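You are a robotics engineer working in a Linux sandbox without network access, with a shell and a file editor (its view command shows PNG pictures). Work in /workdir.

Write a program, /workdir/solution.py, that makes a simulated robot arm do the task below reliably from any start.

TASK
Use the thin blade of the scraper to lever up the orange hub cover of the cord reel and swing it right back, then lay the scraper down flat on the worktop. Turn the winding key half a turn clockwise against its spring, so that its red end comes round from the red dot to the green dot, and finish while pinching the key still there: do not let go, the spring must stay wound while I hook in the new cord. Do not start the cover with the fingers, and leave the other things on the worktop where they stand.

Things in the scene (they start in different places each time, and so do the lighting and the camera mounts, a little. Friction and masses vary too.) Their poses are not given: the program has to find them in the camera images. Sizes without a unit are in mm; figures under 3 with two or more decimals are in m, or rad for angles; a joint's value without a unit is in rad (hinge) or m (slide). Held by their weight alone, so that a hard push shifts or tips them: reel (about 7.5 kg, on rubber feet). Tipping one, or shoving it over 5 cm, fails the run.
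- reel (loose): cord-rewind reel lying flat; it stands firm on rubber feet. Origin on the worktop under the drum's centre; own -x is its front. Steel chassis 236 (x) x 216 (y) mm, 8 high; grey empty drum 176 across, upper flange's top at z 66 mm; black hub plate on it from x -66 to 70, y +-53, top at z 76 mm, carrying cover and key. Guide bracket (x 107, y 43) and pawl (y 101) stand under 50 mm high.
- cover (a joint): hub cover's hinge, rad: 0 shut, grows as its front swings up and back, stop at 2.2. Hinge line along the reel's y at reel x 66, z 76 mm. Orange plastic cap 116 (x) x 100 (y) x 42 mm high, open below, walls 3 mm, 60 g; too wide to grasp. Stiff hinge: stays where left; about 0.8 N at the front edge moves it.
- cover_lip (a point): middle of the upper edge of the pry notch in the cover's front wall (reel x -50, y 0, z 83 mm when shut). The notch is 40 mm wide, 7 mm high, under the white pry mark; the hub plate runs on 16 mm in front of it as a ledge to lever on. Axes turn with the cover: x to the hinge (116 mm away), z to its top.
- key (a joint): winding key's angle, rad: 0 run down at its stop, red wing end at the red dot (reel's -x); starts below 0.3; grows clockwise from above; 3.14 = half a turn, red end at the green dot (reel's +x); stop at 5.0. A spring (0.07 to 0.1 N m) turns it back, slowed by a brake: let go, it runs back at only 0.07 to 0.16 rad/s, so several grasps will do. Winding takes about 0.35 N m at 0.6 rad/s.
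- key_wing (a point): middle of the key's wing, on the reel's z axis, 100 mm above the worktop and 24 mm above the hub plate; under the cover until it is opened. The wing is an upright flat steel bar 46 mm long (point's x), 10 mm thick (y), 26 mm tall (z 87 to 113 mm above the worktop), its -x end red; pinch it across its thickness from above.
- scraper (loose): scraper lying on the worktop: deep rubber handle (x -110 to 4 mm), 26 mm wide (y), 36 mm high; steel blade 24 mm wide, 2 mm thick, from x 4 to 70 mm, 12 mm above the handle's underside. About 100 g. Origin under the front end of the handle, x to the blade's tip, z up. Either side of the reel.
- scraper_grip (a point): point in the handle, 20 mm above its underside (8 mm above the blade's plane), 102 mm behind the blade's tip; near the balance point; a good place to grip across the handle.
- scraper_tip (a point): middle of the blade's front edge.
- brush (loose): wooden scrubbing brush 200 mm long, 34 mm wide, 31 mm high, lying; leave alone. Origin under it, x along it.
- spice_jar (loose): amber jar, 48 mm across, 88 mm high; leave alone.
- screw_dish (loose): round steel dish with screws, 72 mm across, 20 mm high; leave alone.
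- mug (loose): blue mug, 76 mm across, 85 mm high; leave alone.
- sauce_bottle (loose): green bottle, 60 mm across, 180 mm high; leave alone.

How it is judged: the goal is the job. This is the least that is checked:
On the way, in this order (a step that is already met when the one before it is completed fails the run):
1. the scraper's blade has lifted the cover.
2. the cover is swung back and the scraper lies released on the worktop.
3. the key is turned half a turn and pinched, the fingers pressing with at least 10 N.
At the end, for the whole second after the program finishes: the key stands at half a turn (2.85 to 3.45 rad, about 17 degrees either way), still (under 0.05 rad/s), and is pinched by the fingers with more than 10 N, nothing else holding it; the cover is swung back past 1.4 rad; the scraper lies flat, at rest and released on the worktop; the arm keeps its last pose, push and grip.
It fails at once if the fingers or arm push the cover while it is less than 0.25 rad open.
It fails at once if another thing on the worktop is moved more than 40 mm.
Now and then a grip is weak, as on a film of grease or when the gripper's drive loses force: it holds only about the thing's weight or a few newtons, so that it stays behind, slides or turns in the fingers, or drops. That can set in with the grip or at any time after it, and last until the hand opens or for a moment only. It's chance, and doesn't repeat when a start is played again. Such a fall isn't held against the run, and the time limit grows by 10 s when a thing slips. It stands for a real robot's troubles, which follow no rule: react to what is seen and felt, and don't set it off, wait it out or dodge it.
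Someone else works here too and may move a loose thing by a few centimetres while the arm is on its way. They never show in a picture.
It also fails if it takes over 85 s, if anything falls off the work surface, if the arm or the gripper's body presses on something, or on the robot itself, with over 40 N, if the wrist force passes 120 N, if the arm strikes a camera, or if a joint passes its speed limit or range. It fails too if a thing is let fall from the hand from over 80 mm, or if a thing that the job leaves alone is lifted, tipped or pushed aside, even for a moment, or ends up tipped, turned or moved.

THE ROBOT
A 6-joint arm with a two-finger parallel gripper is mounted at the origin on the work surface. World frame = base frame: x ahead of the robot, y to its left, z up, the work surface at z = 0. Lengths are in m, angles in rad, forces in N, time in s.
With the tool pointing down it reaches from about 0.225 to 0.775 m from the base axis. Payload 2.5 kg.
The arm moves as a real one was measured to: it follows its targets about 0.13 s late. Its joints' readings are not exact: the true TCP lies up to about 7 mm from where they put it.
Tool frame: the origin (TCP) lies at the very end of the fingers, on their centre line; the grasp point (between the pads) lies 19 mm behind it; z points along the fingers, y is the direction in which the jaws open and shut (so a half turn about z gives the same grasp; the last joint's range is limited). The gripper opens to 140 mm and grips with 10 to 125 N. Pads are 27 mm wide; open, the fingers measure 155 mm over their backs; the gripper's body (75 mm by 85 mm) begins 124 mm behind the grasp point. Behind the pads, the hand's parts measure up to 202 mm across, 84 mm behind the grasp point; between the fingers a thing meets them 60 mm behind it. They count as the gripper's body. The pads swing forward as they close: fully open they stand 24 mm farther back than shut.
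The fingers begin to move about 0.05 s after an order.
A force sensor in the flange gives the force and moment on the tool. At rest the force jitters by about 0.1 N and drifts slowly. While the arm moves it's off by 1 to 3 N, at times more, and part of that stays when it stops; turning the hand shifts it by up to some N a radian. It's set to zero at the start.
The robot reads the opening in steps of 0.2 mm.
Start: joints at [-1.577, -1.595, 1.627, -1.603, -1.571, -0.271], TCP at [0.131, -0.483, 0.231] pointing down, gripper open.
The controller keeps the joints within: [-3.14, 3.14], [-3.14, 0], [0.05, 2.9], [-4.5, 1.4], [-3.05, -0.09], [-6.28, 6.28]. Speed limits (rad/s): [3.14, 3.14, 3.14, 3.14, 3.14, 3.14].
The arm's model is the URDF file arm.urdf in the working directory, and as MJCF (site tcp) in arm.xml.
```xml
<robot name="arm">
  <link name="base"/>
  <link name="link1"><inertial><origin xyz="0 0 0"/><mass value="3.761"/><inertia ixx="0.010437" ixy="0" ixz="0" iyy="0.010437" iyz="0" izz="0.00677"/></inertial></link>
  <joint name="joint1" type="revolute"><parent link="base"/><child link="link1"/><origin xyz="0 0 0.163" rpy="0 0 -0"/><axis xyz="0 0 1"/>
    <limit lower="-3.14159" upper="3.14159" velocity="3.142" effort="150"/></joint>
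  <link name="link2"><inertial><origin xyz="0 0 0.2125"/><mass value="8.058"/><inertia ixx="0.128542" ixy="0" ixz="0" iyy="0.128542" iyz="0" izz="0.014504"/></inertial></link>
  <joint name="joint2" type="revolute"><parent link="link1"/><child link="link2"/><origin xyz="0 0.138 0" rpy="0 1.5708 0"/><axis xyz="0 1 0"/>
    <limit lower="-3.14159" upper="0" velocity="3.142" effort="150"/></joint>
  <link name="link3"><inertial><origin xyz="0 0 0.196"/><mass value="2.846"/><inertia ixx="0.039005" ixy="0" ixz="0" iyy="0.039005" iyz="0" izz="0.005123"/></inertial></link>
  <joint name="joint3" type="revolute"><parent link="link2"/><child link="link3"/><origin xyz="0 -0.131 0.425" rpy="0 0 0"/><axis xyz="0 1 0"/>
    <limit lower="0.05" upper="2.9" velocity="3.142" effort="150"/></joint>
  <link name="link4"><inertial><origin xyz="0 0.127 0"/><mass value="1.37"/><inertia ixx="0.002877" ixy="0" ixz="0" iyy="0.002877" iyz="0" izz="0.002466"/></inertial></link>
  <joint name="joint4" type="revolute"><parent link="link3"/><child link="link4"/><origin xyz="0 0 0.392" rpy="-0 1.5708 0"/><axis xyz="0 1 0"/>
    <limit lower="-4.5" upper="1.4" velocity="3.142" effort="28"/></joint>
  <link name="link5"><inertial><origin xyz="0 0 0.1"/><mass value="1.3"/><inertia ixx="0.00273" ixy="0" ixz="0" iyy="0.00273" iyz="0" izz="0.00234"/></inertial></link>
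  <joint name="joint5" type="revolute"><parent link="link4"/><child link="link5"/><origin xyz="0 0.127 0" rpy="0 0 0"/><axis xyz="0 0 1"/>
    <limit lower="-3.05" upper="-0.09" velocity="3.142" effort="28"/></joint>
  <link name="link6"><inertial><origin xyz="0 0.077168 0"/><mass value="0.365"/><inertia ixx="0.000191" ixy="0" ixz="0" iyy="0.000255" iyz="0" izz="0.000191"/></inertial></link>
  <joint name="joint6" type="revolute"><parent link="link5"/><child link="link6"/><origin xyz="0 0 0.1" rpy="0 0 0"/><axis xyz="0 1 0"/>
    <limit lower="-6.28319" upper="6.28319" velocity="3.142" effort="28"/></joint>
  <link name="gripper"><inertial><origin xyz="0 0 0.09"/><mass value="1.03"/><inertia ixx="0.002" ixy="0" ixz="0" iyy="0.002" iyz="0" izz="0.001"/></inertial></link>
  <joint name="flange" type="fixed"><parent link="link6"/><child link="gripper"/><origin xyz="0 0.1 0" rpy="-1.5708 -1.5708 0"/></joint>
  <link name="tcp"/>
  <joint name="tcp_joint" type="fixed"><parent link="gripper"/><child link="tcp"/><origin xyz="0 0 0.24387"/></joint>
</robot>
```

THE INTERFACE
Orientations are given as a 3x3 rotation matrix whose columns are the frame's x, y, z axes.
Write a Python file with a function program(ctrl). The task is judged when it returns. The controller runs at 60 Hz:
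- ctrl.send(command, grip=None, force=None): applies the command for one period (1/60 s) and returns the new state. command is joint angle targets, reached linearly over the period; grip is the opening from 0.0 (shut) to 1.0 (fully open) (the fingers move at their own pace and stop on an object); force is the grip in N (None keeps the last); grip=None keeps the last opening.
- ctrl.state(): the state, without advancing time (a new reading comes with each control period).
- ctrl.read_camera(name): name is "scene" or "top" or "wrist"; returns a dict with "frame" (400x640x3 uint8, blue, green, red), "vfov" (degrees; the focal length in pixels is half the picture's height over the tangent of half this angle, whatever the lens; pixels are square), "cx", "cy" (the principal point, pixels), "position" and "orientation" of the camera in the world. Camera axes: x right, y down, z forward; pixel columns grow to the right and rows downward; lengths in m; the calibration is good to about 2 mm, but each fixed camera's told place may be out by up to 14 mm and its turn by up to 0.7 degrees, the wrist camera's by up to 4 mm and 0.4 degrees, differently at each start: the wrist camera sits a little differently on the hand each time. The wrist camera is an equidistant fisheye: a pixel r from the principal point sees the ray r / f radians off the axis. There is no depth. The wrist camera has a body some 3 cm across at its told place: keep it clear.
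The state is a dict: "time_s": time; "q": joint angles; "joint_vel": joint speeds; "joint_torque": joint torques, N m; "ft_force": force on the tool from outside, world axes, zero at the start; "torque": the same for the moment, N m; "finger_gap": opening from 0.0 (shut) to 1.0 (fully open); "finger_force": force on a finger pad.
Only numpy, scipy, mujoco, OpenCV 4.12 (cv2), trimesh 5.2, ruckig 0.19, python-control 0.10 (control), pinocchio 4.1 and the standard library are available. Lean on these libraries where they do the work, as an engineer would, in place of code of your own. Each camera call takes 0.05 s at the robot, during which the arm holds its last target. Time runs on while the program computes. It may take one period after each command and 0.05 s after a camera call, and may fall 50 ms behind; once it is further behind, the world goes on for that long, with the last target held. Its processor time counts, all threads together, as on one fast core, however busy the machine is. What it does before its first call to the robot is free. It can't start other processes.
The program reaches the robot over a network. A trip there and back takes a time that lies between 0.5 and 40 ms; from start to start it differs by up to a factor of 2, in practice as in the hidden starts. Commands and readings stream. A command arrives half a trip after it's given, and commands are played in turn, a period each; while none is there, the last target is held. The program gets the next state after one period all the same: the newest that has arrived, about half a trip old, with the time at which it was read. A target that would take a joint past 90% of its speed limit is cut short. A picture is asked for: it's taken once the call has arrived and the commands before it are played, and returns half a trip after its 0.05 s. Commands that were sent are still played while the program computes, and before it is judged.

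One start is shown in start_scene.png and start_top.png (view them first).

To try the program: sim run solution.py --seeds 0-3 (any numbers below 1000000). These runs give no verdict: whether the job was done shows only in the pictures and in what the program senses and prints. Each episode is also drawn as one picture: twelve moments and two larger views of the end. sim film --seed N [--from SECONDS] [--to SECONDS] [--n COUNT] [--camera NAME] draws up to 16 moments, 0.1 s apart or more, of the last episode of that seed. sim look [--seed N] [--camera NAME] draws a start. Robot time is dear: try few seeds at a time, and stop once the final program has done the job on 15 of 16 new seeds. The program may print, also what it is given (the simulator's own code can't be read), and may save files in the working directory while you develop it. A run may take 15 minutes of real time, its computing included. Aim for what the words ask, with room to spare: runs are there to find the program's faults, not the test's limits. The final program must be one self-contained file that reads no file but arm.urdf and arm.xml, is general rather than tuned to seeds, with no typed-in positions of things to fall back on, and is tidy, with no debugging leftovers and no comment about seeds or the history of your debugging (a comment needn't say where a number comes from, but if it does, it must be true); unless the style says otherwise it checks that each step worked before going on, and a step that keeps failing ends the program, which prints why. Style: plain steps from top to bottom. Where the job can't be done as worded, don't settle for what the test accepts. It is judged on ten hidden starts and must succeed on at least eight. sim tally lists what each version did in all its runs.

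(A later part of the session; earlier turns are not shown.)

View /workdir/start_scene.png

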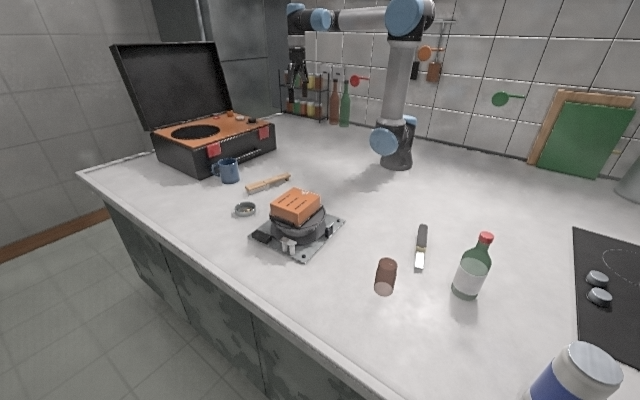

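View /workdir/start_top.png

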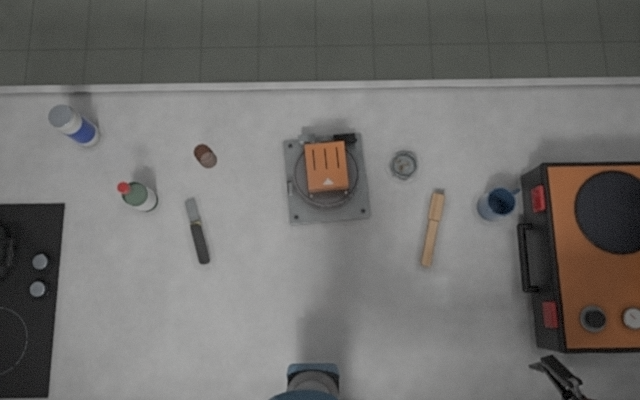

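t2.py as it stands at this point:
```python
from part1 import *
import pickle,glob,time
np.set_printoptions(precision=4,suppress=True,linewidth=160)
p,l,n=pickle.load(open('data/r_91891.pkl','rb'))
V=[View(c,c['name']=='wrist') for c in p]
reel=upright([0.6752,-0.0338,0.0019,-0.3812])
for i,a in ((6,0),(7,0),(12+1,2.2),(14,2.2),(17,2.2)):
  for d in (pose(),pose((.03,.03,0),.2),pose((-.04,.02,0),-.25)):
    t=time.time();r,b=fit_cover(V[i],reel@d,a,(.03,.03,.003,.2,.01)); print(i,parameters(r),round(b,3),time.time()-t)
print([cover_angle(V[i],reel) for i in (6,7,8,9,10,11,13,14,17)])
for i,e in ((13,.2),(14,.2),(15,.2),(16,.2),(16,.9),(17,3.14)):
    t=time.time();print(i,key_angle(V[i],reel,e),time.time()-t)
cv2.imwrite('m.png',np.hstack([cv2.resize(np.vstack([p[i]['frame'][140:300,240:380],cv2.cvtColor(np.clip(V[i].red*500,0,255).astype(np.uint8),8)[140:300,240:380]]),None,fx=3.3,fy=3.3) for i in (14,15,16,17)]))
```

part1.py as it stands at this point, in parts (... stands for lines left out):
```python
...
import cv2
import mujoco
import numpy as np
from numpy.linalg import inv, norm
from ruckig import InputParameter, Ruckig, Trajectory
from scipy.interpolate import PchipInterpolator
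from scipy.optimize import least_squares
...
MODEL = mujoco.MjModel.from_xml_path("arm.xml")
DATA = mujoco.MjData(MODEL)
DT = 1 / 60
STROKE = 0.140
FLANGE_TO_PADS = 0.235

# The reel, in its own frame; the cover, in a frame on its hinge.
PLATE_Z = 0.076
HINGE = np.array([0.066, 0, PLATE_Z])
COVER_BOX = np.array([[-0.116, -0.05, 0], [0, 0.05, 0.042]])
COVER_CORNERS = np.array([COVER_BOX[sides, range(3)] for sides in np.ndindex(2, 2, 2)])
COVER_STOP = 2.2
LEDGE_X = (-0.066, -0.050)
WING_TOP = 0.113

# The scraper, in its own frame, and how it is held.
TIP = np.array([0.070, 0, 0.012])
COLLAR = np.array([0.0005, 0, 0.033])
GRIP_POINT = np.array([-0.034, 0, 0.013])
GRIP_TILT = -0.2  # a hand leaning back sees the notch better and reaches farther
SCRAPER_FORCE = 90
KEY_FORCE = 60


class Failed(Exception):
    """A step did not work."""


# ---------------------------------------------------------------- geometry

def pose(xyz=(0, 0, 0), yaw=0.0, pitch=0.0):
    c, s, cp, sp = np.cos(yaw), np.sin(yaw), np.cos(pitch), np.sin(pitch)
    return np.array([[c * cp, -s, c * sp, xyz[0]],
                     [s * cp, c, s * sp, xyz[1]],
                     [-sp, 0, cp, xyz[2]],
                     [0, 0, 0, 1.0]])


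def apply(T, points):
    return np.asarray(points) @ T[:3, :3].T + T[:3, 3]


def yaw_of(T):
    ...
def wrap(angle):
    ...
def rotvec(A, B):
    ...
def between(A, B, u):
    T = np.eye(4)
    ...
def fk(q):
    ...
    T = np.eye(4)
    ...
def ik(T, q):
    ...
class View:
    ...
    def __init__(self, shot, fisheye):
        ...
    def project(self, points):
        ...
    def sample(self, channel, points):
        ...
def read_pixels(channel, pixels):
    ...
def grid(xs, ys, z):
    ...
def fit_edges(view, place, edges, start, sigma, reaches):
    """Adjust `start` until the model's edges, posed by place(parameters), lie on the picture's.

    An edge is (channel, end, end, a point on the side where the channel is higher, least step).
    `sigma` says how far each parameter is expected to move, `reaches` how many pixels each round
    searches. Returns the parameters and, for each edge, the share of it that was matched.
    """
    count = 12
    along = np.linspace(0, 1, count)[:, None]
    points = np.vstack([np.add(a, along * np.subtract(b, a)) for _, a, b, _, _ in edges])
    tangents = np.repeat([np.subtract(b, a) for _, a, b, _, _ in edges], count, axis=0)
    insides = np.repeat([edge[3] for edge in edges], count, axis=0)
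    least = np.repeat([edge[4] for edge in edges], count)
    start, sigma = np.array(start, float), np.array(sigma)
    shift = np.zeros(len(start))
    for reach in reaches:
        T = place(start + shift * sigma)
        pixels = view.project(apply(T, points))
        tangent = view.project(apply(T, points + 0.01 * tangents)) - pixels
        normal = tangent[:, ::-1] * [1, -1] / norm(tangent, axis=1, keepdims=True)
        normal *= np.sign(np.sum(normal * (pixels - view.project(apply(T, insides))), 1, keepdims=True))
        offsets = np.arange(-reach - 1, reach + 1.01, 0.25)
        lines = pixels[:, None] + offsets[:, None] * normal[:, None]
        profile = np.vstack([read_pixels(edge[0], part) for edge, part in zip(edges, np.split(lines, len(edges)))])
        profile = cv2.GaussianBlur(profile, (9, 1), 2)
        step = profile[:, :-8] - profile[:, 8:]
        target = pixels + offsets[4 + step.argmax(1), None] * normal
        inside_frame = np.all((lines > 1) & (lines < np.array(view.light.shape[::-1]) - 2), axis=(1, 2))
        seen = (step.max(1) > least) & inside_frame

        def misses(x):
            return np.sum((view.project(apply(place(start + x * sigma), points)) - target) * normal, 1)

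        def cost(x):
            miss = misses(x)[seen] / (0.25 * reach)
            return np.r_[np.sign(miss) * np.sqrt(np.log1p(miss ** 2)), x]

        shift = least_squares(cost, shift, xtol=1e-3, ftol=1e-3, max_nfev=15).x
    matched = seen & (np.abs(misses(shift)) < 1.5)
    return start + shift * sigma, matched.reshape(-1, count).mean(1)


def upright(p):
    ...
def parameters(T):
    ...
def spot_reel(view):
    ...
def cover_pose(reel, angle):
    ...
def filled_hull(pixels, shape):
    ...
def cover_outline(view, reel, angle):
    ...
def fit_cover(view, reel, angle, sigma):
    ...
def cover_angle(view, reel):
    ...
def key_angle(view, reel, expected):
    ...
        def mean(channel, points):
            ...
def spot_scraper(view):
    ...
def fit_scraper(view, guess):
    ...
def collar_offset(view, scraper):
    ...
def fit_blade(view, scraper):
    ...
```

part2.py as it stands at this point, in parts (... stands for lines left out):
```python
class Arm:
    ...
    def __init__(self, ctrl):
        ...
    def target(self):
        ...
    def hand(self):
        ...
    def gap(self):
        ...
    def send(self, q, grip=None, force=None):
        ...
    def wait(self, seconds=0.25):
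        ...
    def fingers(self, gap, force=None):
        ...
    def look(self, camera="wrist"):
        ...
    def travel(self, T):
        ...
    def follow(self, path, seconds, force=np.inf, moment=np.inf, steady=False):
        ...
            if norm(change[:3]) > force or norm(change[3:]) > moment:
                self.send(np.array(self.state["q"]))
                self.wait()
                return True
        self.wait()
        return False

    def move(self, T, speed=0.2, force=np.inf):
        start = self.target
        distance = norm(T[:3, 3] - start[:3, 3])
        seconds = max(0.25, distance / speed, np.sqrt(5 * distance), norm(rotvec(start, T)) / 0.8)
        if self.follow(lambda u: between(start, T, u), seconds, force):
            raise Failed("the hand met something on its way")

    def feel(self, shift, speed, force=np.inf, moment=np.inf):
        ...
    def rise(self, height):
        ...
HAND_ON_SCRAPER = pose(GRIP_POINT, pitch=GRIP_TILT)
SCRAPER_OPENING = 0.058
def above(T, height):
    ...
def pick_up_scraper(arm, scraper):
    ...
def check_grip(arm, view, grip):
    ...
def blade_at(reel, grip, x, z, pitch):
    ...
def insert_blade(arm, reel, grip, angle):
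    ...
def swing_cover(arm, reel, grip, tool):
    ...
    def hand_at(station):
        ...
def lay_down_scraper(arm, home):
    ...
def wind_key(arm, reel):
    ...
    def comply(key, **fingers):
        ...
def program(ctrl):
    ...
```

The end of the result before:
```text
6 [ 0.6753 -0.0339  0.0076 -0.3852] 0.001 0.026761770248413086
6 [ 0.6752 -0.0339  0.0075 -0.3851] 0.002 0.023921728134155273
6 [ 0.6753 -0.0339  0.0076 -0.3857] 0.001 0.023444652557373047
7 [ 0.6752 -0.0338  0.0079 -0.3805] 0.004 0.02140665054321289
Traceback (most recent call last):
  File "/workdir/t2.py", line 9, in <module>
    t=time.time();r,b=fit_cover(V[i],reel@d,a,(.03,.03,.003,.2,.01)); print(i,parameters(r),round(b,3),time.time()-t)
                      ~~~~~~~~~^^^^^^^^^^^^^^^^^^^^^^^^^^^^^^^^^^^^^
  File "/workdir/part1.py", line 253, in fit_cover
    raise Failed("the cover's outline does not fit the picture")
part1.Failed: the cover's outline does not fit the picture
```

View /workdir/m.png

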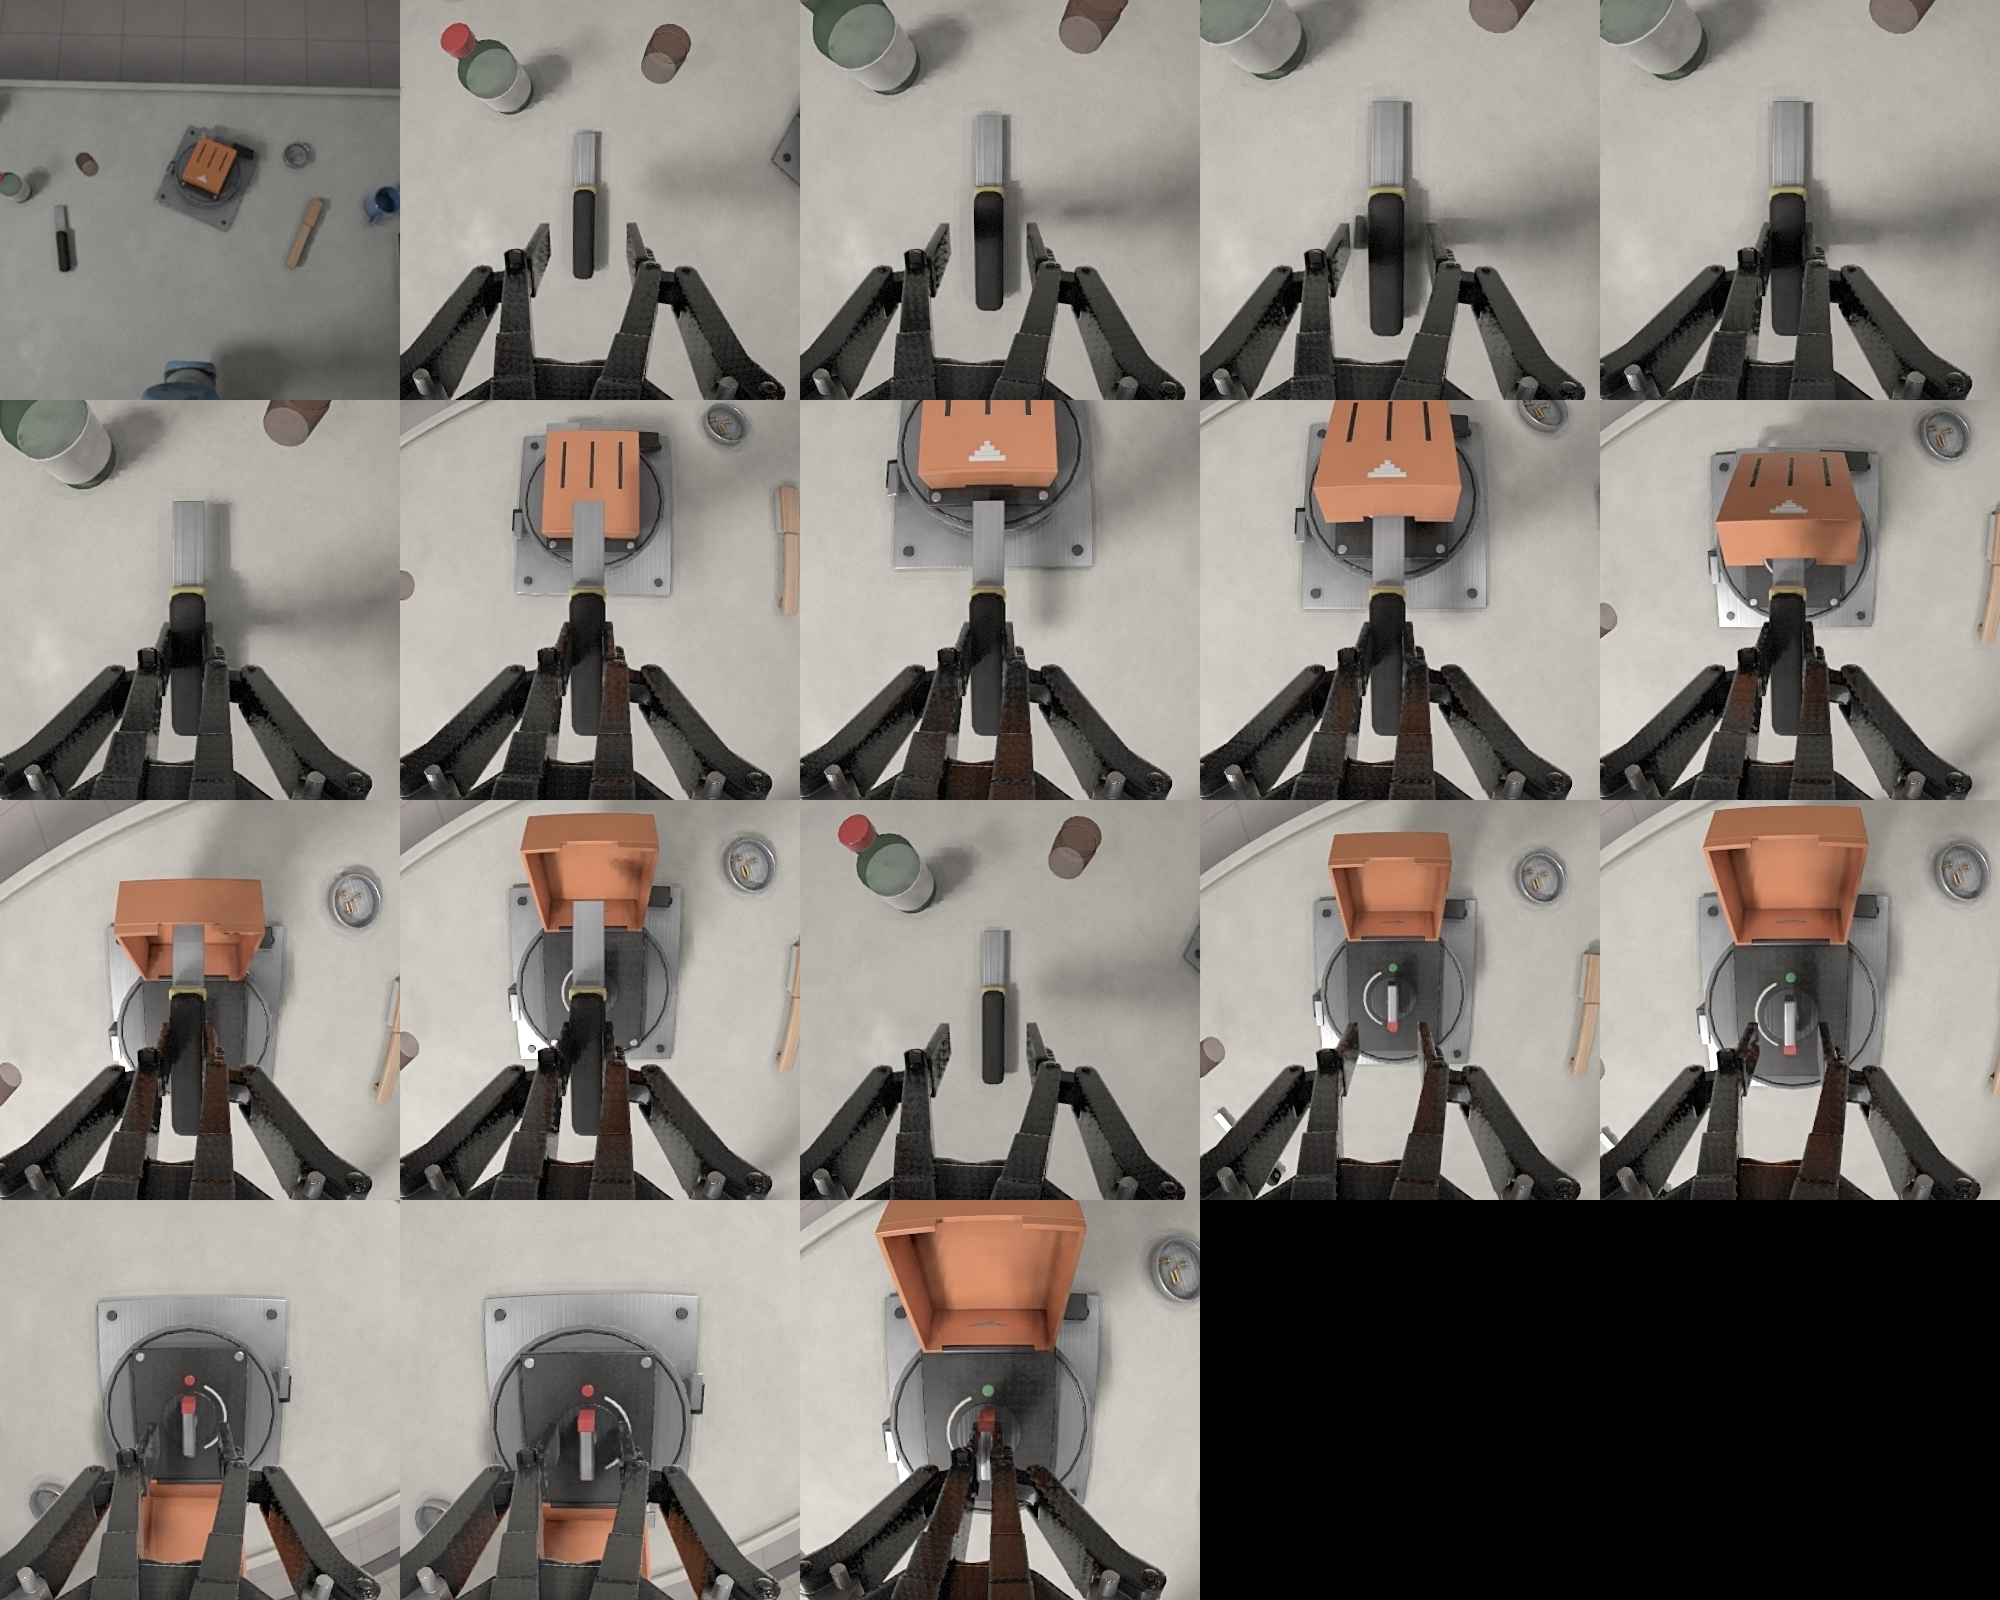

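```bash
cd /workdir; python3 - <<'E'
s=open('part1.py').read()
s=s.replace('''        step = profile[:, :-8] - profile[:, 8:]
''','''        in_frame = np.all((lines > 3) & (lines < np.array(view.light.shape[::-1]) - 4), axis=2)
        step = (profile[:, :-8] - profile[:, 8:]) * in_frame[:, 4:-4]
''').replace('''        inside_frame = np.all((lines > 1) & (lines < np.array(view.light.shape[::-1]) - 2), axis=(1, 2))
        seen = (step.max(1) > least) & inside_frame
''','''        seen = step.max(1) > least
''').replace("(50, 20)","(70, 40, 15)")
open('part1.py','w').write(s)
E
python3 t2.py
```

View /workdir/m.png

```text
6 [ 0.6753 -0.0339  0.0075 -0.3856] 0.0 0.05263566970825195
6 [ 0.6753 -0.0339  0.0075 -0.3848] 0.001 0.03313589096069336
6 [ 0.6753 -0.0339  0.0075 -0.3851] 0.002 0.03374767303466797
7 [ 0.6752 -0.0338  0.008  -0.3808] 0.004 0.03302884101867676
7 [ 0.6752 -0.0338  0.0079 -0.3803] 0.004 0.031685829162597656
7 [ 0.6752 -0.0338  0.0083 -0.3808] 0.003 0.036649465560913086
13 [ 0.6754 -0.0347  0.0071 -0.3844] 2.186 0.03091716766357422
13 [ 0.6756 -0.0347  0.0071 -0.3849] 2.183 0.033800363540649414
13 [ 0.6755 -0.0346  0.0071 -0.3848] 2.187 0.0340886116027832
14 [ 0.6754 -0.0349  0.0077 -0.3844] 2.188 0.03317689895629883
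14 [ 0.6754 -0.035   0.0076 -0.384 ] 2.187 0.03393197059631348
14 [ 0.6753 -0.0349  0.0077 -0.3838] 2.189 0.036444664001464844
17 [ 0.6753 -0.0346  0.0079 -0.3873] 2.193 0.0325167179107666
17 [ 0.6754 -0.0347  0.0077 -0.3866] 2.191 0.041089534759521484
17 [ 0.6749 -0.0348  0.008  -0.3847] 2.197 0.03681445121765137
[np.float64(0.05713415200536647), np.float64(0.05743986930574003), np.float64(0.4216159150987231), np.float64(0.984909608027755), np.float64(2.0632641696465024), np.float64(2.1624060031384476), np.float64(2.141949927115513), np.float64(2.146398477680076), np.float64(2.1777349942449415)]
13 9.43689570931383e-16 0.04450583457946777
14 9.43689570931383e-16 0.041986703872680664
15 9.43689570931383e-16 0.04338216781616211
16 9.43689570931383e-16 0.0429689884185791
16 0.02000000000000035 0.041068077087402344
17 3.1800000000000015 0.04358053207397461
```

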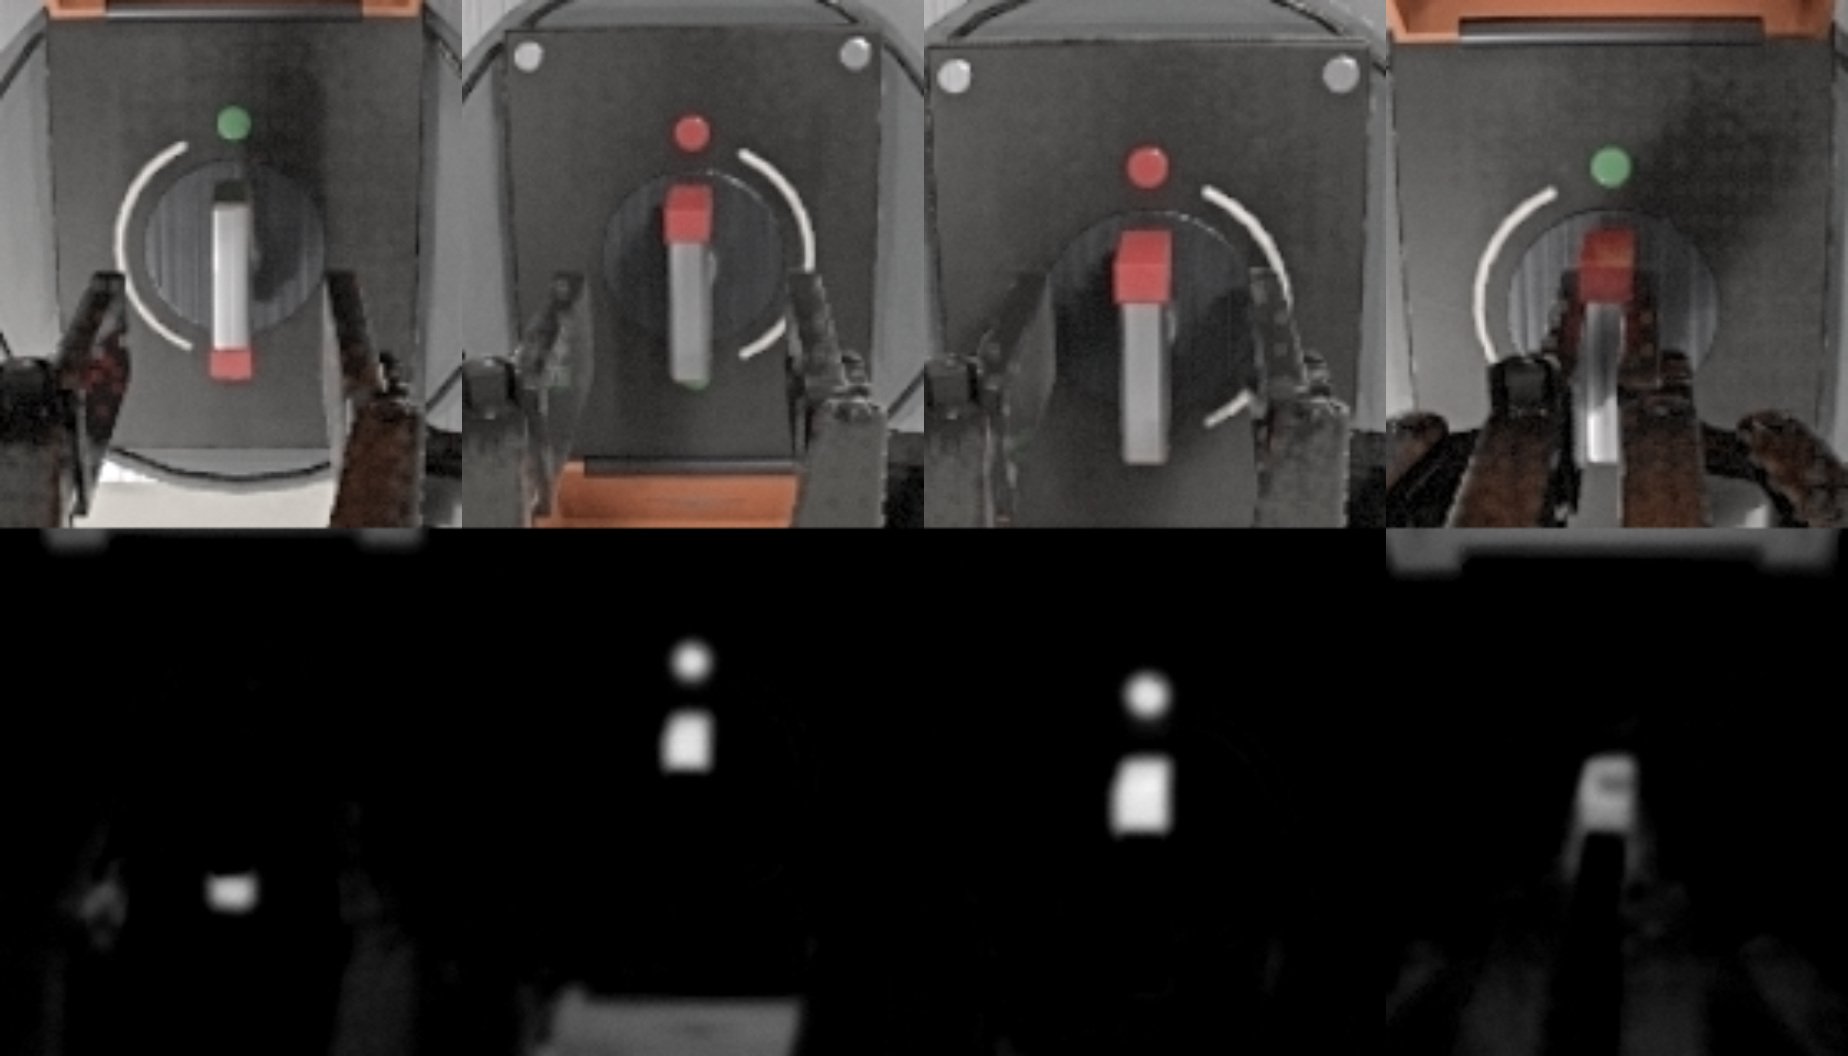

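```bash
cd /workdir; python3 - <<'E'
s=open('part2.py').read()
a=s.index("    def move(self")
s=s[:a]+'''    def approach(self, T, speed=0.25, force=12):
        """Move straight to T. True if it was reached, False if something was in the way."""
        start = self.target
        distance = norm(T[:3, 3] - start[:3, 3])
        seconds = max(0.2, distance / speed, np.sqrt(4 * distance), norm(rotvec(start, T)) / 0.8)
        return not self.follow(lambda u: between(start, T, u), seconds, force)

    def move(self, T, force=15):
        if not self.approach(T, force=force):
            raise Failed("the hand met something on its way")

    def feel(self, shift, speed, moment, force=8):
        """Creep along the world vector `shift` until something is felt. True if it was."""
        start = self.target
        return self.follow(lambda u: pose(u * np.asarray(shift)) @ start, norm(shift) / speed, force, moment, True)

    def rise(self, height):
        if self.target[2, 3] < height:
            self.move(above(self.target, height - self.target[2, 3]), force=30)


# ---------------------------------------------------------------- the scraper

HAND_ON_SCRAPER = pose(GRIP_POINT, pitch=GRIP_TILT)
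SCRAPER_OPENING = 0.058


def above(T, height):
    return pose((0, 0, height)) @ T


def holds_scraper(arm):
    return 0.015 < arm.gap < 0.042


def see_scraper(arm):
    view = arm.look()
    return fit_scraper(view, spot_scraper(view))


def pick_up_scraper(arm, scraper):
    """Returns where the scraper lay, and its pose in the hand."""
    arm.fingers(SCRAPER_OPENING, SCRAPER_FORCE)
    height = 0.13
    arm.travel(above(scraper @ HAND_ON_SCRAPER, height))
    for _ in range(8):  # look again at each stop: it may have been moved meanwhile
        scraper = see_scraper(arm)
        grasp = scraper @ HAND_ON_SCRAPER
        miss = norm(grasp[:2, 3] - arm.target[:2, 3]) + 0.05 * norm(rotvec(grasp, arm.target))
        dbg("scraper", parameters(scraper), miss)
        if height == 0 and miss < 0.005:
            break
        arm.rise(grasp[2, 3] + 0.045)
        height = 0 if height == 0.05 and miss < 0.008 else 0.05
        if not arm.approach(above(grasp, height), speed=0.2 if height else 0.07):
            height = 0.05
            arm.move(above(grasp, height), force=np.inf)
    else:
        raise Failed("the hand did not come to rest round the scraper's handle")
    for gap in np.linspace(SCRAPER_OPENING, 0.016, 24):
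        arm.fingers(gap)
    arm.fingers(0)
    arm.wait(0.2)
    grip = inv(arm.hand) @ scraper
    grip[:3, :3] = inv(HAND_ON_SCRAPER)[:3, :3]  # the pads square the handle up
    shift = collar_offset(arm.look(), arm.hand @ grip)
    if norm(shift) > 0.01:
        raise Failed("the scraper is not between the fingers")
    return scraper, grip @ pose(shift)


def check_grip(arm, view, grip):
    if not holds_scraper(arm):
        raise Failed("the scraper is no longer in the hand")
    shift = norm(collar_offset(view, arm.hand @ grip))
    dbg("grip", shift, arm.gap, arm.state["finger_force"])
    if shift > 0.003 or arm.state["finger_force"] < SCRAPER_FORCE / 3:
        raise Failed("the grip on the scraper is slipping")


def lay_down_scraper(arm, home):
    """Lower the scraper in a light grip, so that the worktop levels it if it has turned, and let go."""
    grasp = home @ HAND_ON_SCRAPER
    if norm(grasp[:2, 3] - arm.target[:2, 3]) > 0.02:
        arm.rise(0.2)
        arm.travel(above(grasp, 0.12))
    if arm.target[2, 3] > grasp[2, 3] + 0.035:
        arm.approach(above(grasp, 0.035), speed=0.12, force=6)
    arm.fingers(0, 10)
    arm.approach(above(grasp, 0.004), speed=0.06)
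    dbg("down", arm.feel((0, 0, -0.008), 0.008, np.inf, force=4), arm.hand[2,3]-grasp[2,3], arm.state["finger_force"])
    arm.fingers(SCRAPER_OPENING)
    arm.wait(0.2)
    arm.rise(grasp[2, 3] + 0.13)


# ---------------------------------------------------------------- the cover

def blade_at(reel, blade, x, z, pitch):
    """The hand pose that puts the blade's tip at (x, 0, z) in the reel's frame."""
    return reel @ pose((x, 0, z), pitch=pitch) @ pose(-TIP) @ inv(blade)


def bring_blade_to_ledge(arm, reel, grip, started):
    """Returns the reel's pose, and the scraper's pose in the hand as its blade shows it."""
    arm.rise(0.045)
    check_grip(arm, arm.look(), grip)
    arm.rise(0.15)
    arm.travel(blade_at(reel, grip, -0.08, 0.18, 0))
    view = arm.look()
    check_grip(arm, view, grip)
    angle = cover_angle(view, reel) if started else 0
    for x, z in [(LEDGE_X - 0.008, 0.135), (LEDGE_X - 0.006, PLATE_Z + 0.016)] + [None] * 0:
        pass
    reel, _ = fit_cover(view, reel, angle, (0.03, 0.03, 0.008, 0.2, 0.01))
    for _ in range(3):
        arm.move(blade_at(reel, grip, LEDGE_X - 0.006, PLATE_Z + 0.016, ENTRY_PITCH))
        view, before = arm.look(), reel
        check_grip(arm, view, grip)
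        reel, _ = fit_cover(view, reel, angle, (0.03, 0.03, 0.003, 0.2, 0.01))
        if norm(reel[:2, 3] - before[:2, 3]) < 0.005:
            blade = inv(arm.hand) @ fit_blade(view, arm.hand @ grip)
            dbg("reel", parameters(reel), "blade", parameters(inv(grip) @ blade), "angle", angle)
            return reel, blade
    raise Failed("the reel does not stay put")


def insert_blade(arm, reel, blade):
    """Find the ledge by touch and slide the blade into the notch. Returns `blade`, corrected in height."""
    resting = PLATE_Z + 0.001
    arm.move(blade_at(reel, blade, LEDGE_X, resting + 0.008, ENTRY_PITCH))
    if not arm.feel((0, 0, -0.02), 0.009, moment=0.15):
        raise Failed("the blade did not feel the ledge")
    error = apply(inv(reel) @ arm.hand @ blade, TIP)[2] - resting
    dbg("ledge", error)
    blade = blade @ pose((0, 0, -error))
    arm.move(blade_at(reel, blade, LEDGE_X, resting + 0.002, ENTRY_PITCH))
    if arm.feel(reel[:3, 0] * (HINGE[0] - SWING[0, 2] - LEDGE_X), 0.025, moment=0.8):
        raise Failed("the blade did not enter the notch")
    return blade


def swing_cover(arm, reel, grip, blade):
    """Lever the cover up, then carry the blade's tip round the hinge inside it until the stop is felt."""
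    curve = PchipInterpolator(SWING[:, 0], SWING[:, 1:])

    def hand_at(station):
        turn, radius, pitch = curve(station)
        return blade_at(reel, blade, HINGE[0] - radius * np.cos(turn), HINGE[2] + radius * np.sin(turn), pitch)

    for start, end, seconds, least in [(0, 0.65, 1.3, 0.3), (0.65, 1.55, 1.0, 0.85), (1.55, 2.66, 1.2, 1.95)]:
        if arm.follow(lambda u: hand_at(start + u * (end - start)), seconds, force=14):
            raise Failed("the cover resists the blade")
        view = arm.look()
        check_grip(arm, view, grip)
        angle = cover_angle(view, reel)
        dbg("angle", angle)
        if angle < least:
            raise Failed("the cover has not followed the blade")
    dbg("stop", arm.follow(lambda u: hand_at(end + u * (SWING[-1, 0] - end)), 1.5, moment=0.4, steady=True))


def back_away(arm, reel):
    """Draw the blade out from under the cover."""
    arm.approach(reel @ pose((-0.06, 0, 0.01)) @ inv(reel) @ arm.target, force=25)


def find_scraper(arm, near):
    """Look for the loose scraper from above the given pose of the hand."""
    arm.fingers(SCRAPER_OPENING)
    arm.rise(0.2)
    return spot_scraper(arm.look())


def open_cover(arm, reel, scraper):
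    """Returns the reel's pose and the place the scraper was taken from; the hand still holds it."""
    started = False
    for _ in range(TRIES):
        at_reel = False
        try:
            scraper, grip = pick_up_scraper(arm, scraper)
            reel, blade = bring_blade_to_ledge(arm, reel, grip, started)
            at_reel = True
            blade = insert_blade(arm, reel, blade)
            started = True
            swing_cover(arm, reel, grip, blade)
            back_away(arm, reel)
            return reel, scraper
        except Failed as why:
            print(f"Opening the cover: {why}.")
            dbg("fail")
        if at_reel:
            back_away(arm, reel)
            arm.look(); arm.look("scene")
        if holds_scraper(arm):
            lay_down_scraper(arm, scraper)
        else:
            scraper = find_scraper(arm, None)
    raise Failed("the cover could not be opened")


# ---------------------------------------------------------------- the key

KEY_OPENING = 0.045
PINCH_Z = 0.093
WINDING_SPEED = 0.6


def hand_at_key(reel, angle, z):
    """The hand over the key, with the camera on the side of the red end."""
    return reel @ pose((0, 0, z), np.pi - angle)


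def pinches_key(arm):
    return 0.004 < arm.gap < 0.0115 and arm.state["finger_force"] > 25


def pinch_and_turn(arm, reel, angle):
    """Wind from `angle` to half a turn, yielding sideways so that the hand centres itself on the key."""
    tare, offset = arm.load, np.zeros(3)

    def step(key, gap=0.0):
        moment = (arm.load - tare)[3:]
        offset[:2] += 0.00025 * DT * np.array([-moment[1], moment[0]]) / FLANGE_TO_PADS
        if norm(offset) > 0.015 or norm((arm.load - tare)[:3]) > 50:
            raise Failed("the key does not turn freely")
        arm.send(ik(pose(offset) @ hand_at_key(reel, key, PINCH_Z), arm.q), gap / STROKE, KEY_FORCE)

    for gap in np.r_[np.linspace(KEY_OPENING, 0, 45), np.zeros(30)]:
        step(angle, gap)
    loose = 0
    for key in np.r_[np.linspace(angle, np.pi, round(abs(np.pi - angle) / WINDING_SPEED / DT)), np.full(40, np.pi)]:
        step(key)
        loose = 0 if pinches_key(arm) else loose + 1
        if loose > 5:
            raise Failed("the pinch on the key has given way")
    dbg("offset", offset, arm.gap, arm.state["finger_force"])


def wind_key(arm, reel):
    arm.fingers(KEY_OPENING)
    arm.rise(0.2)
    arm.travel(hand_at_key(reel, np.pi, 0.2))
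    reel, cover = fit_cover(arm.look(), reel, COVER_STOP, (0.03, 0.03, 0.002, 0.2, 0.1))
    dbg("reel", parameters(reel), cover)
    if cover < COVER_STOP - 0.25:
        raise Failed("the cover is not right back")
    arm.follow(lambda u: hand_at_key(reel, np.pi * (1 - u), 0.2 - 0.065 * u), 2.1)
    angle = 0
    for _ in range(TRIES + 1):
        try:
            angle = max(0.03, key_angle(arm.look(), reel, angle))
            dbg("key", angle)
            arm.move(hand_at_key(reel, angle, PINCH_Z))
            pinch_and_turn(arm, reel, angle)
            arm.wait(0.2)
            angle = key_angle(arm.look(), reel, np.pi)
            dbg("key", angle)
            arm.wait(0.05)
            if pinches_key(arm) and abs(angle - np.pi) < 0.25:
                return
            raise Failed("the key is not held at half a turn")
        except Failed as why:
            print(f"Winding the key: {why}.")
            dbg("fail")
        arm.fingers(KEY_OPENING)
        arm.wait()
        angle = np.pi / 2 + wrap(np.pi / 2 - yaw_of(inv(reel) @ arm.target))
    raise Failed("the key could not be wound")


def program(ctrl):
    arm = Arm(ctrl)
    try:
        view = arm.look("top")
        reel, scraper = spot_reel(view), spot_scraper(view)
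        reel, home = open_cover(arm, reel, scraper)
        lay_down_scraper(arm, home)
        dbg("laid", parameters(inv(home) @ see_scraper(arm)))
        wind_key(arm, reel)
        print("Done: the cover is back, the scraper is down and the key is held at half a turn.")
    except Failed as why:
        print(f"Stopped: {why}.")
'''
s=s.replace('''    for x, z in [(LEDGE_X - 0.008, 0.135), (LEDGE_X - 0.006, PLATE_Z + 0.016)] + [None] * 0:
        pass
''','')
open('part2.py','w').write(s)
s=open('part1.py').read()
s=s.replace("LEDGE_X = (-0.066, -0.050)","LEDGE_X = -0.059")
s=s.replace("KEY_FORCE = 60\n",'''KEY_FORCE = 60
TRIES = 3

# The way of the blade's tip: station, angle about the hinge, distance from the hinge, pitch of the blade.
# It tips up to lever the lip, keeps outside the key, then goes deep enough to push on the cover's ceiling.
ENTRY_PITCH = 0.05
SWING = np.array([[0.00, 0.03, 0.104, ENTRY_PITCH],
                  [0.25, 0.11, 0.105, -0.22],
                  [0.55, 0.40, 0.105, -0.08],
                  [0.85, 0.70, 0.100, 0.12],
                  [1.15, 1.00, 0.093, 0.20],
                  [1.55, 1.40, 0.090, 0.25],
                  [2.05, 1.90, 0.095, 0.25],
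                  [2.83, 2.68, 0.100, 0.25]])
''')
open('part1.py','w').write(s)
E
cat part1.py part2.py devtail.py > dev.py; sim run dev.py --seeds 1-6
```

```text
seed 1: ran (39.92 s, 0.05 s of it while the program computed)
  peaks (forces smoothed over 0.04 s; joint_speed as a share of its limit): {'wrist_N': 12.55, 'joint_speed': 0.71}
  printed:
    [2.4 p1] scraper [ 0.518   0.2939  0.0033 -0.0664] 0.0257
    [3.3 p2] scraper [ 0.5175  0.294   0.0016 -0.0635] 0.0007
    [4.3 p3] scraper [ 0.5177  0.2942  0.0023 -0.0626] 0.0003
    [5.7 p5] grip 0.0001 0.0223 87.9241
    [8.4 p6] grip 0.0026 0.0221 87.9909
    [9.3 p7] grip 0.0022 0.0221 87.9712
    [9.3 p7] reel [0.6655 0.0638 0.0062 0.3673] blade [ 0.0005  0.0024 -0.     -0.    ] angle 0
    [11.7 p7] ledge -0.0049
    [14.7 p8] grip 0.0022 0.0221 87.9469
    [14.7 p8] angle 0.394
    [16.1 p9] grip 0.0029 0.0221 87.9536
    [16.1 p9] angle 0.9861
    [17.6 p10] grip 0.0026 0.0221 87.9601
    [17.6 p10] angle 2.0976
    [18.8 p10] stop True
    [24.5 p10] down True -0.0003 73.9035
    [25.7 p11] laid [-0.0001  0.0022 -0.0002  0.0057]
    [28.0 p12] reel [0.6693 0.0645 0.0032 0.3652] 2.1322
    [30.4 p13] key 0.03
    [38.3 p13] offset [-0.0038 -0.0049  0.    ] 0.0071 59.6457
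    [38.5 p14] key 3.2216
    Done: the cover is back, the scraper is down and the key is held at half a turn.
    tag 86545
seed 2: ran (39.81 s, 0.05 s of it while the program computed)
  peaks (forces smoothed over 0.04 s; joint_speed as a share of its limit): {'wrist_N': 11.1, 'joint_speed': 0.71}; upsets: ['scraper was moved 19 mm at 1.9 s']
  printed:
    [2.5 p1] scraper [ 0.5106  0.3253 -0.0012 -0.3555] 0.0191
    [3.4 p2] scraper [ 0.5107  0.3257 -0.0003 -0.3574] 0.0006
    [4.4 p3] scraper [ 0.511   0.3261  0.0009 -0.3554] 0.0005
    [5.8 p5] grip 0.0001 0.0225 87.9023
    [8.2 p6] grip 0.0002 0.0225 87.9094
    [9.1 p7] grip 0.0001 0.0225 87.9041
    [9.1 p7] reel [ 0.6485 -0.0307  0.0062 -0.3215] blade [ 0.0007  0.0002 -0.     -0.    ] angle 0
    [11.6 p7] ledge -0.006
    [14.7 p8] grip 0.0005 0.0225 87.9255
    [14.7 p8] angle 0.3894
    [16.0 p9] grip 0.0011 0.0225 87.9304
    [16.0 p9] angle 0.985
    [17.5 p10] grip 0.0007 0.0225 87.9504
    [17.5 p10] angle 2.0981
    [18.8 p10] stop True
    [24.4 p10] down True -0.0007 74.175
    [25.6 p11] laid [-0.0004 -0.0024 -0.0018 -0.0085]
    [27.9 p12] reel [ 0.6487 -0.0322  0.0048 -0.3205] 2.173
    [30.3 p13] key 0.03
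    [38.2 p13] offset [0.002  0.0014 0.    ] 0.0071 59.2586
    [38.4 p14] key 3.2216
    Done: the cover is back, the scraper is down and the key is held at half a turn.
    tag 34865
seed 3: ran (40.23 s, 0.06 s of it while the program computed)
  peaks (forces smoothed over 0.04 s; joint_speed as a share of its limit): {'wrist_N': 9.14, 'joint_speed': 0.71}; upsets: ['scraper was moved 25 mm at 1.6 s']
  printed:
    [2.4 p1] scraper [ 0.5198  0.317   0.0013 -0.2686] 0.0439
    [3.3 p2] scraper [ 0.5205  0.3186  0.0021 -0.268 ] 0.0017
    [4.3 p3] scraper [ 0.5208  0.3185  0.0037 -0.2691] 0.0003
    [5.7 p5] grip 0.0002 0.0221 87.9413
    [8.4 p6] grip 0.0001 0.0221 87.9528
    [9.3 p7] grip 0.0001 0.0221 87.944
    [9.3 p7] reel [ 0.6383 -0.0388  0.0073  0.0722] blade [ 0.0008  0.0007 -0.      0.    ] angle 0
    [11.7 p7] ledge -0.005
    [14.8 p8] grip 0.0003 0.0221 87.9715
    [14.8 p8] angle 0.3963
    [16.1 p9] grip 0.0 0.0221 87.954
    [16.1 p9] angle 0.988
    [17.6 p10] grip 0.0001 0.0221 87.9915
    [17.6 p10] angle 2.0943
    [18.9 p10] stop True
    [24.7 p10] down True -0.0011 73.9405
    [25.9 p11] laid [-0.0004 -0.0005 -0.0019 -0.0001]
    [28.4 p12] reel [ 0.6416 -0.0391  0.0046  0.0719] 2.1448
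    [30.8 p13] key 0.03
    [38.6 p13] offset [-0.008  -0.0008  0.    ] 0.0071 59.1817
    [38.8 p14] key 2.9016
    Done: the cover is back, the scraper is down and the key is held at half a turn.
    tag 14608
seed 4: ran (39.14 s)
  peaks (forces smoothed over 0.04 s; joint_speed as a share of its limit): {'wrist_N': 11.9, 'joint_speed': 0.71}
  printed:
    [2.4 p1] scraper [ 0.5455  0.3269 -0.0018 -0.2532] 0.0165
    [3.3 p2] scraper [ 0.5462  0.3271 -0.0007 -0.2489] 0.0009
    [4.3 p3] scraper [ 0.5462  0.3271 -0.0004 -0.2505] 0.0002
    [5.7 p5] grip 0.0001 0.0225 87.8826
    [8.0 p6] grip 0.0002 0.0225 87.8901
    [8.9 p7] grip 0.0001 0.0225 87.8818
    [8.9 p7] reel [ 0.7005 -0.0001  0.0041 -0.3214] blade [ 0.0008  0.0013 -0.      0.    ] angle 0
    [11.3 p7] ledge -0.0052
    [14.4 p8] grip 0.0002 0.0225 87.8975
    [14.4 p8] angle 0.438
    [15.7 p9] grip 0.0005 0.0225 87.894
    [15.7 p9] angle 0.9951
    [17.2 p10] grip 0.0004 0.0225 87.9024
    [17.2 p10] angle 2.0977
    [18.4 p10] stop True
    [23.9 p10] down True 0.0001 74.202
    [25.1 p11] laid [-0.0004 -0.0006 -0.0007  0.0002]
    [27.3 p12] reel [ 0.7024 -0.0024 -0.     -0.3291] 2.142
    [29.7 p13] key 0.03
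    [37.5 p13] offset [-0.0093  0.0024  0.    ] 0.0075 87.8046
    [37.7 p14] key 3.2216
    Done: the cover is back, the scraper is down and the key is held at half a turn.
    tag 69846
seed 5: ran (38.81 s)
  peaks (forces smoothed over 0.04 s; joint_speed as a share of its limit): {'wrist_N': 12.54, 'joint_speed': 0.71}
  printed:
    [1.5 p1] scraper [ 0.4785 -0.3392 -0.0018 -0.3609] 0.0269
    [2.4 p2] scraper [ 0.4785 -0.3397 -0.0004 -0.3636] 0.0006
    [3.4 p3] scraper [ 0.4788 -0.3396  0.0001 -0.3623] 0.0003
    [4.8 p5] grip 0.0 0.0223 87.9185
    [7.2 p6] grip 0.0001 0.0223 87.9891
    [8.1 p7] grip 0.0001 0.0223 87.9223
    [8.1 p7] reel [ 0.6925  0.0393  0.0062 -0.1688] blade [ 0.001  -0.0005 -0.     -0.    ] angle 0
    [10.6 p7] ledge -0.0059
    [13.7 p8] grip 0.0002 0.0223 87.9284
    [13.7 p8] angle 0.3861
    [15.0 p9] grip 0.0018 0.0223 87.9189
    [15.0 p9] angle 1.0022
    [16.5 p10] grip 0.0006 0.0223 87.9086
    [16.5 p10] angle 2.0966
    [17.8 p10] stop True
    [23.4 p10] down True -0.0 74.1778
    [24.6 p11] laid [-0.0005 -0.0014 -0.0013 -0.0028]
    [26.9 p12] reel [ 0.693   0.0385  0.0042 -0.1697] 2.1725
    [29.3 p13] key 0.03
    [37.2 p13] offset [-0.0099  0.0027  0.    ] 0.0071 59.3818
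    [37.4 p14] key 3.2616
    Done: the cover is back, the scraper is down and the key is held at half a turn.
    tag 66477
seed 6: ran (38.36 s)
  peaks (forces smoothed over 0.04 s; joint_speed as a share of its limit): {'wrist_N': 10.58, 'joint_speed': 0.7}
  printed:
    [1.5 p1] scraper [ 0.5494 -0.3205  0.0026 -0.1295] 0.0156
    [2.4 p2] scraper [ 0.5498 -0.3202  0.0033 -0.1279] 0.0005
    [3.5 p3] scraper [ 0.5502 -0.3204  0.0044 -0.1286] 0.0005
    [4.8 p5] grip 0.0001 0.0219 87.9689
    [7.1 p6] grip 0.0002 0.0219 88.0094
    [8.0 p7] grip 0.0002 0.0219 87.9619
    [8.0 p7] reel [ 0.6696 -0.0246  0.0089 -0.091 ] blade [ 0.001   0.0012 -0.     -0.    ] angle 0
    [10.3 p7] ledge -0.0046
    [13.4 p8] grip 0.0001 0.0219 87.9729
    [13.4 p8] angle 0.3961
    [14.7 p9] grip 0.0003 0.0219 88.0305
    [14.7 p9] angle 0.9898
    [16.2 p10] grip 0.0004 0.0219 88.0249
    [16.2 p10] angle 2.0949
    [17.6 p10] stop True
    [23.1 p10] down True -0.0006 73.9043
    [24.2 p11] laid [-0.0004 -0.0014 -0.0015 -0.0041]
    [26.4 p12] reel [ 0.6703 -0.0262  0.0083 -0.0902] 2.1827
    [28.9 p13] key 0.03
    [36.7 p13] offset [-0.0023  0.002   0.    ] 0.0067 58.9445
    [36.9 p14] key 3.2216
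    Done: the cover is back, the scraper is down and the key is held at half a turn.
    tag 49206
seed 1 drawn, picture: /workdir/pics/film_10_1.png
seed 2 drawn, picture: /workdir/pics/film_10_2.png
seed 3 drawn, picture: /workdir/pics/film_10_3.png
seed 4 drawn, picture: /workdir/pics/film_10_4.png
seed 5 drawn, picture: /workdir/pics/film_10_5.png
seed 6 drawn, picture: /workdir/pics/film_10_6.png
6 run
```

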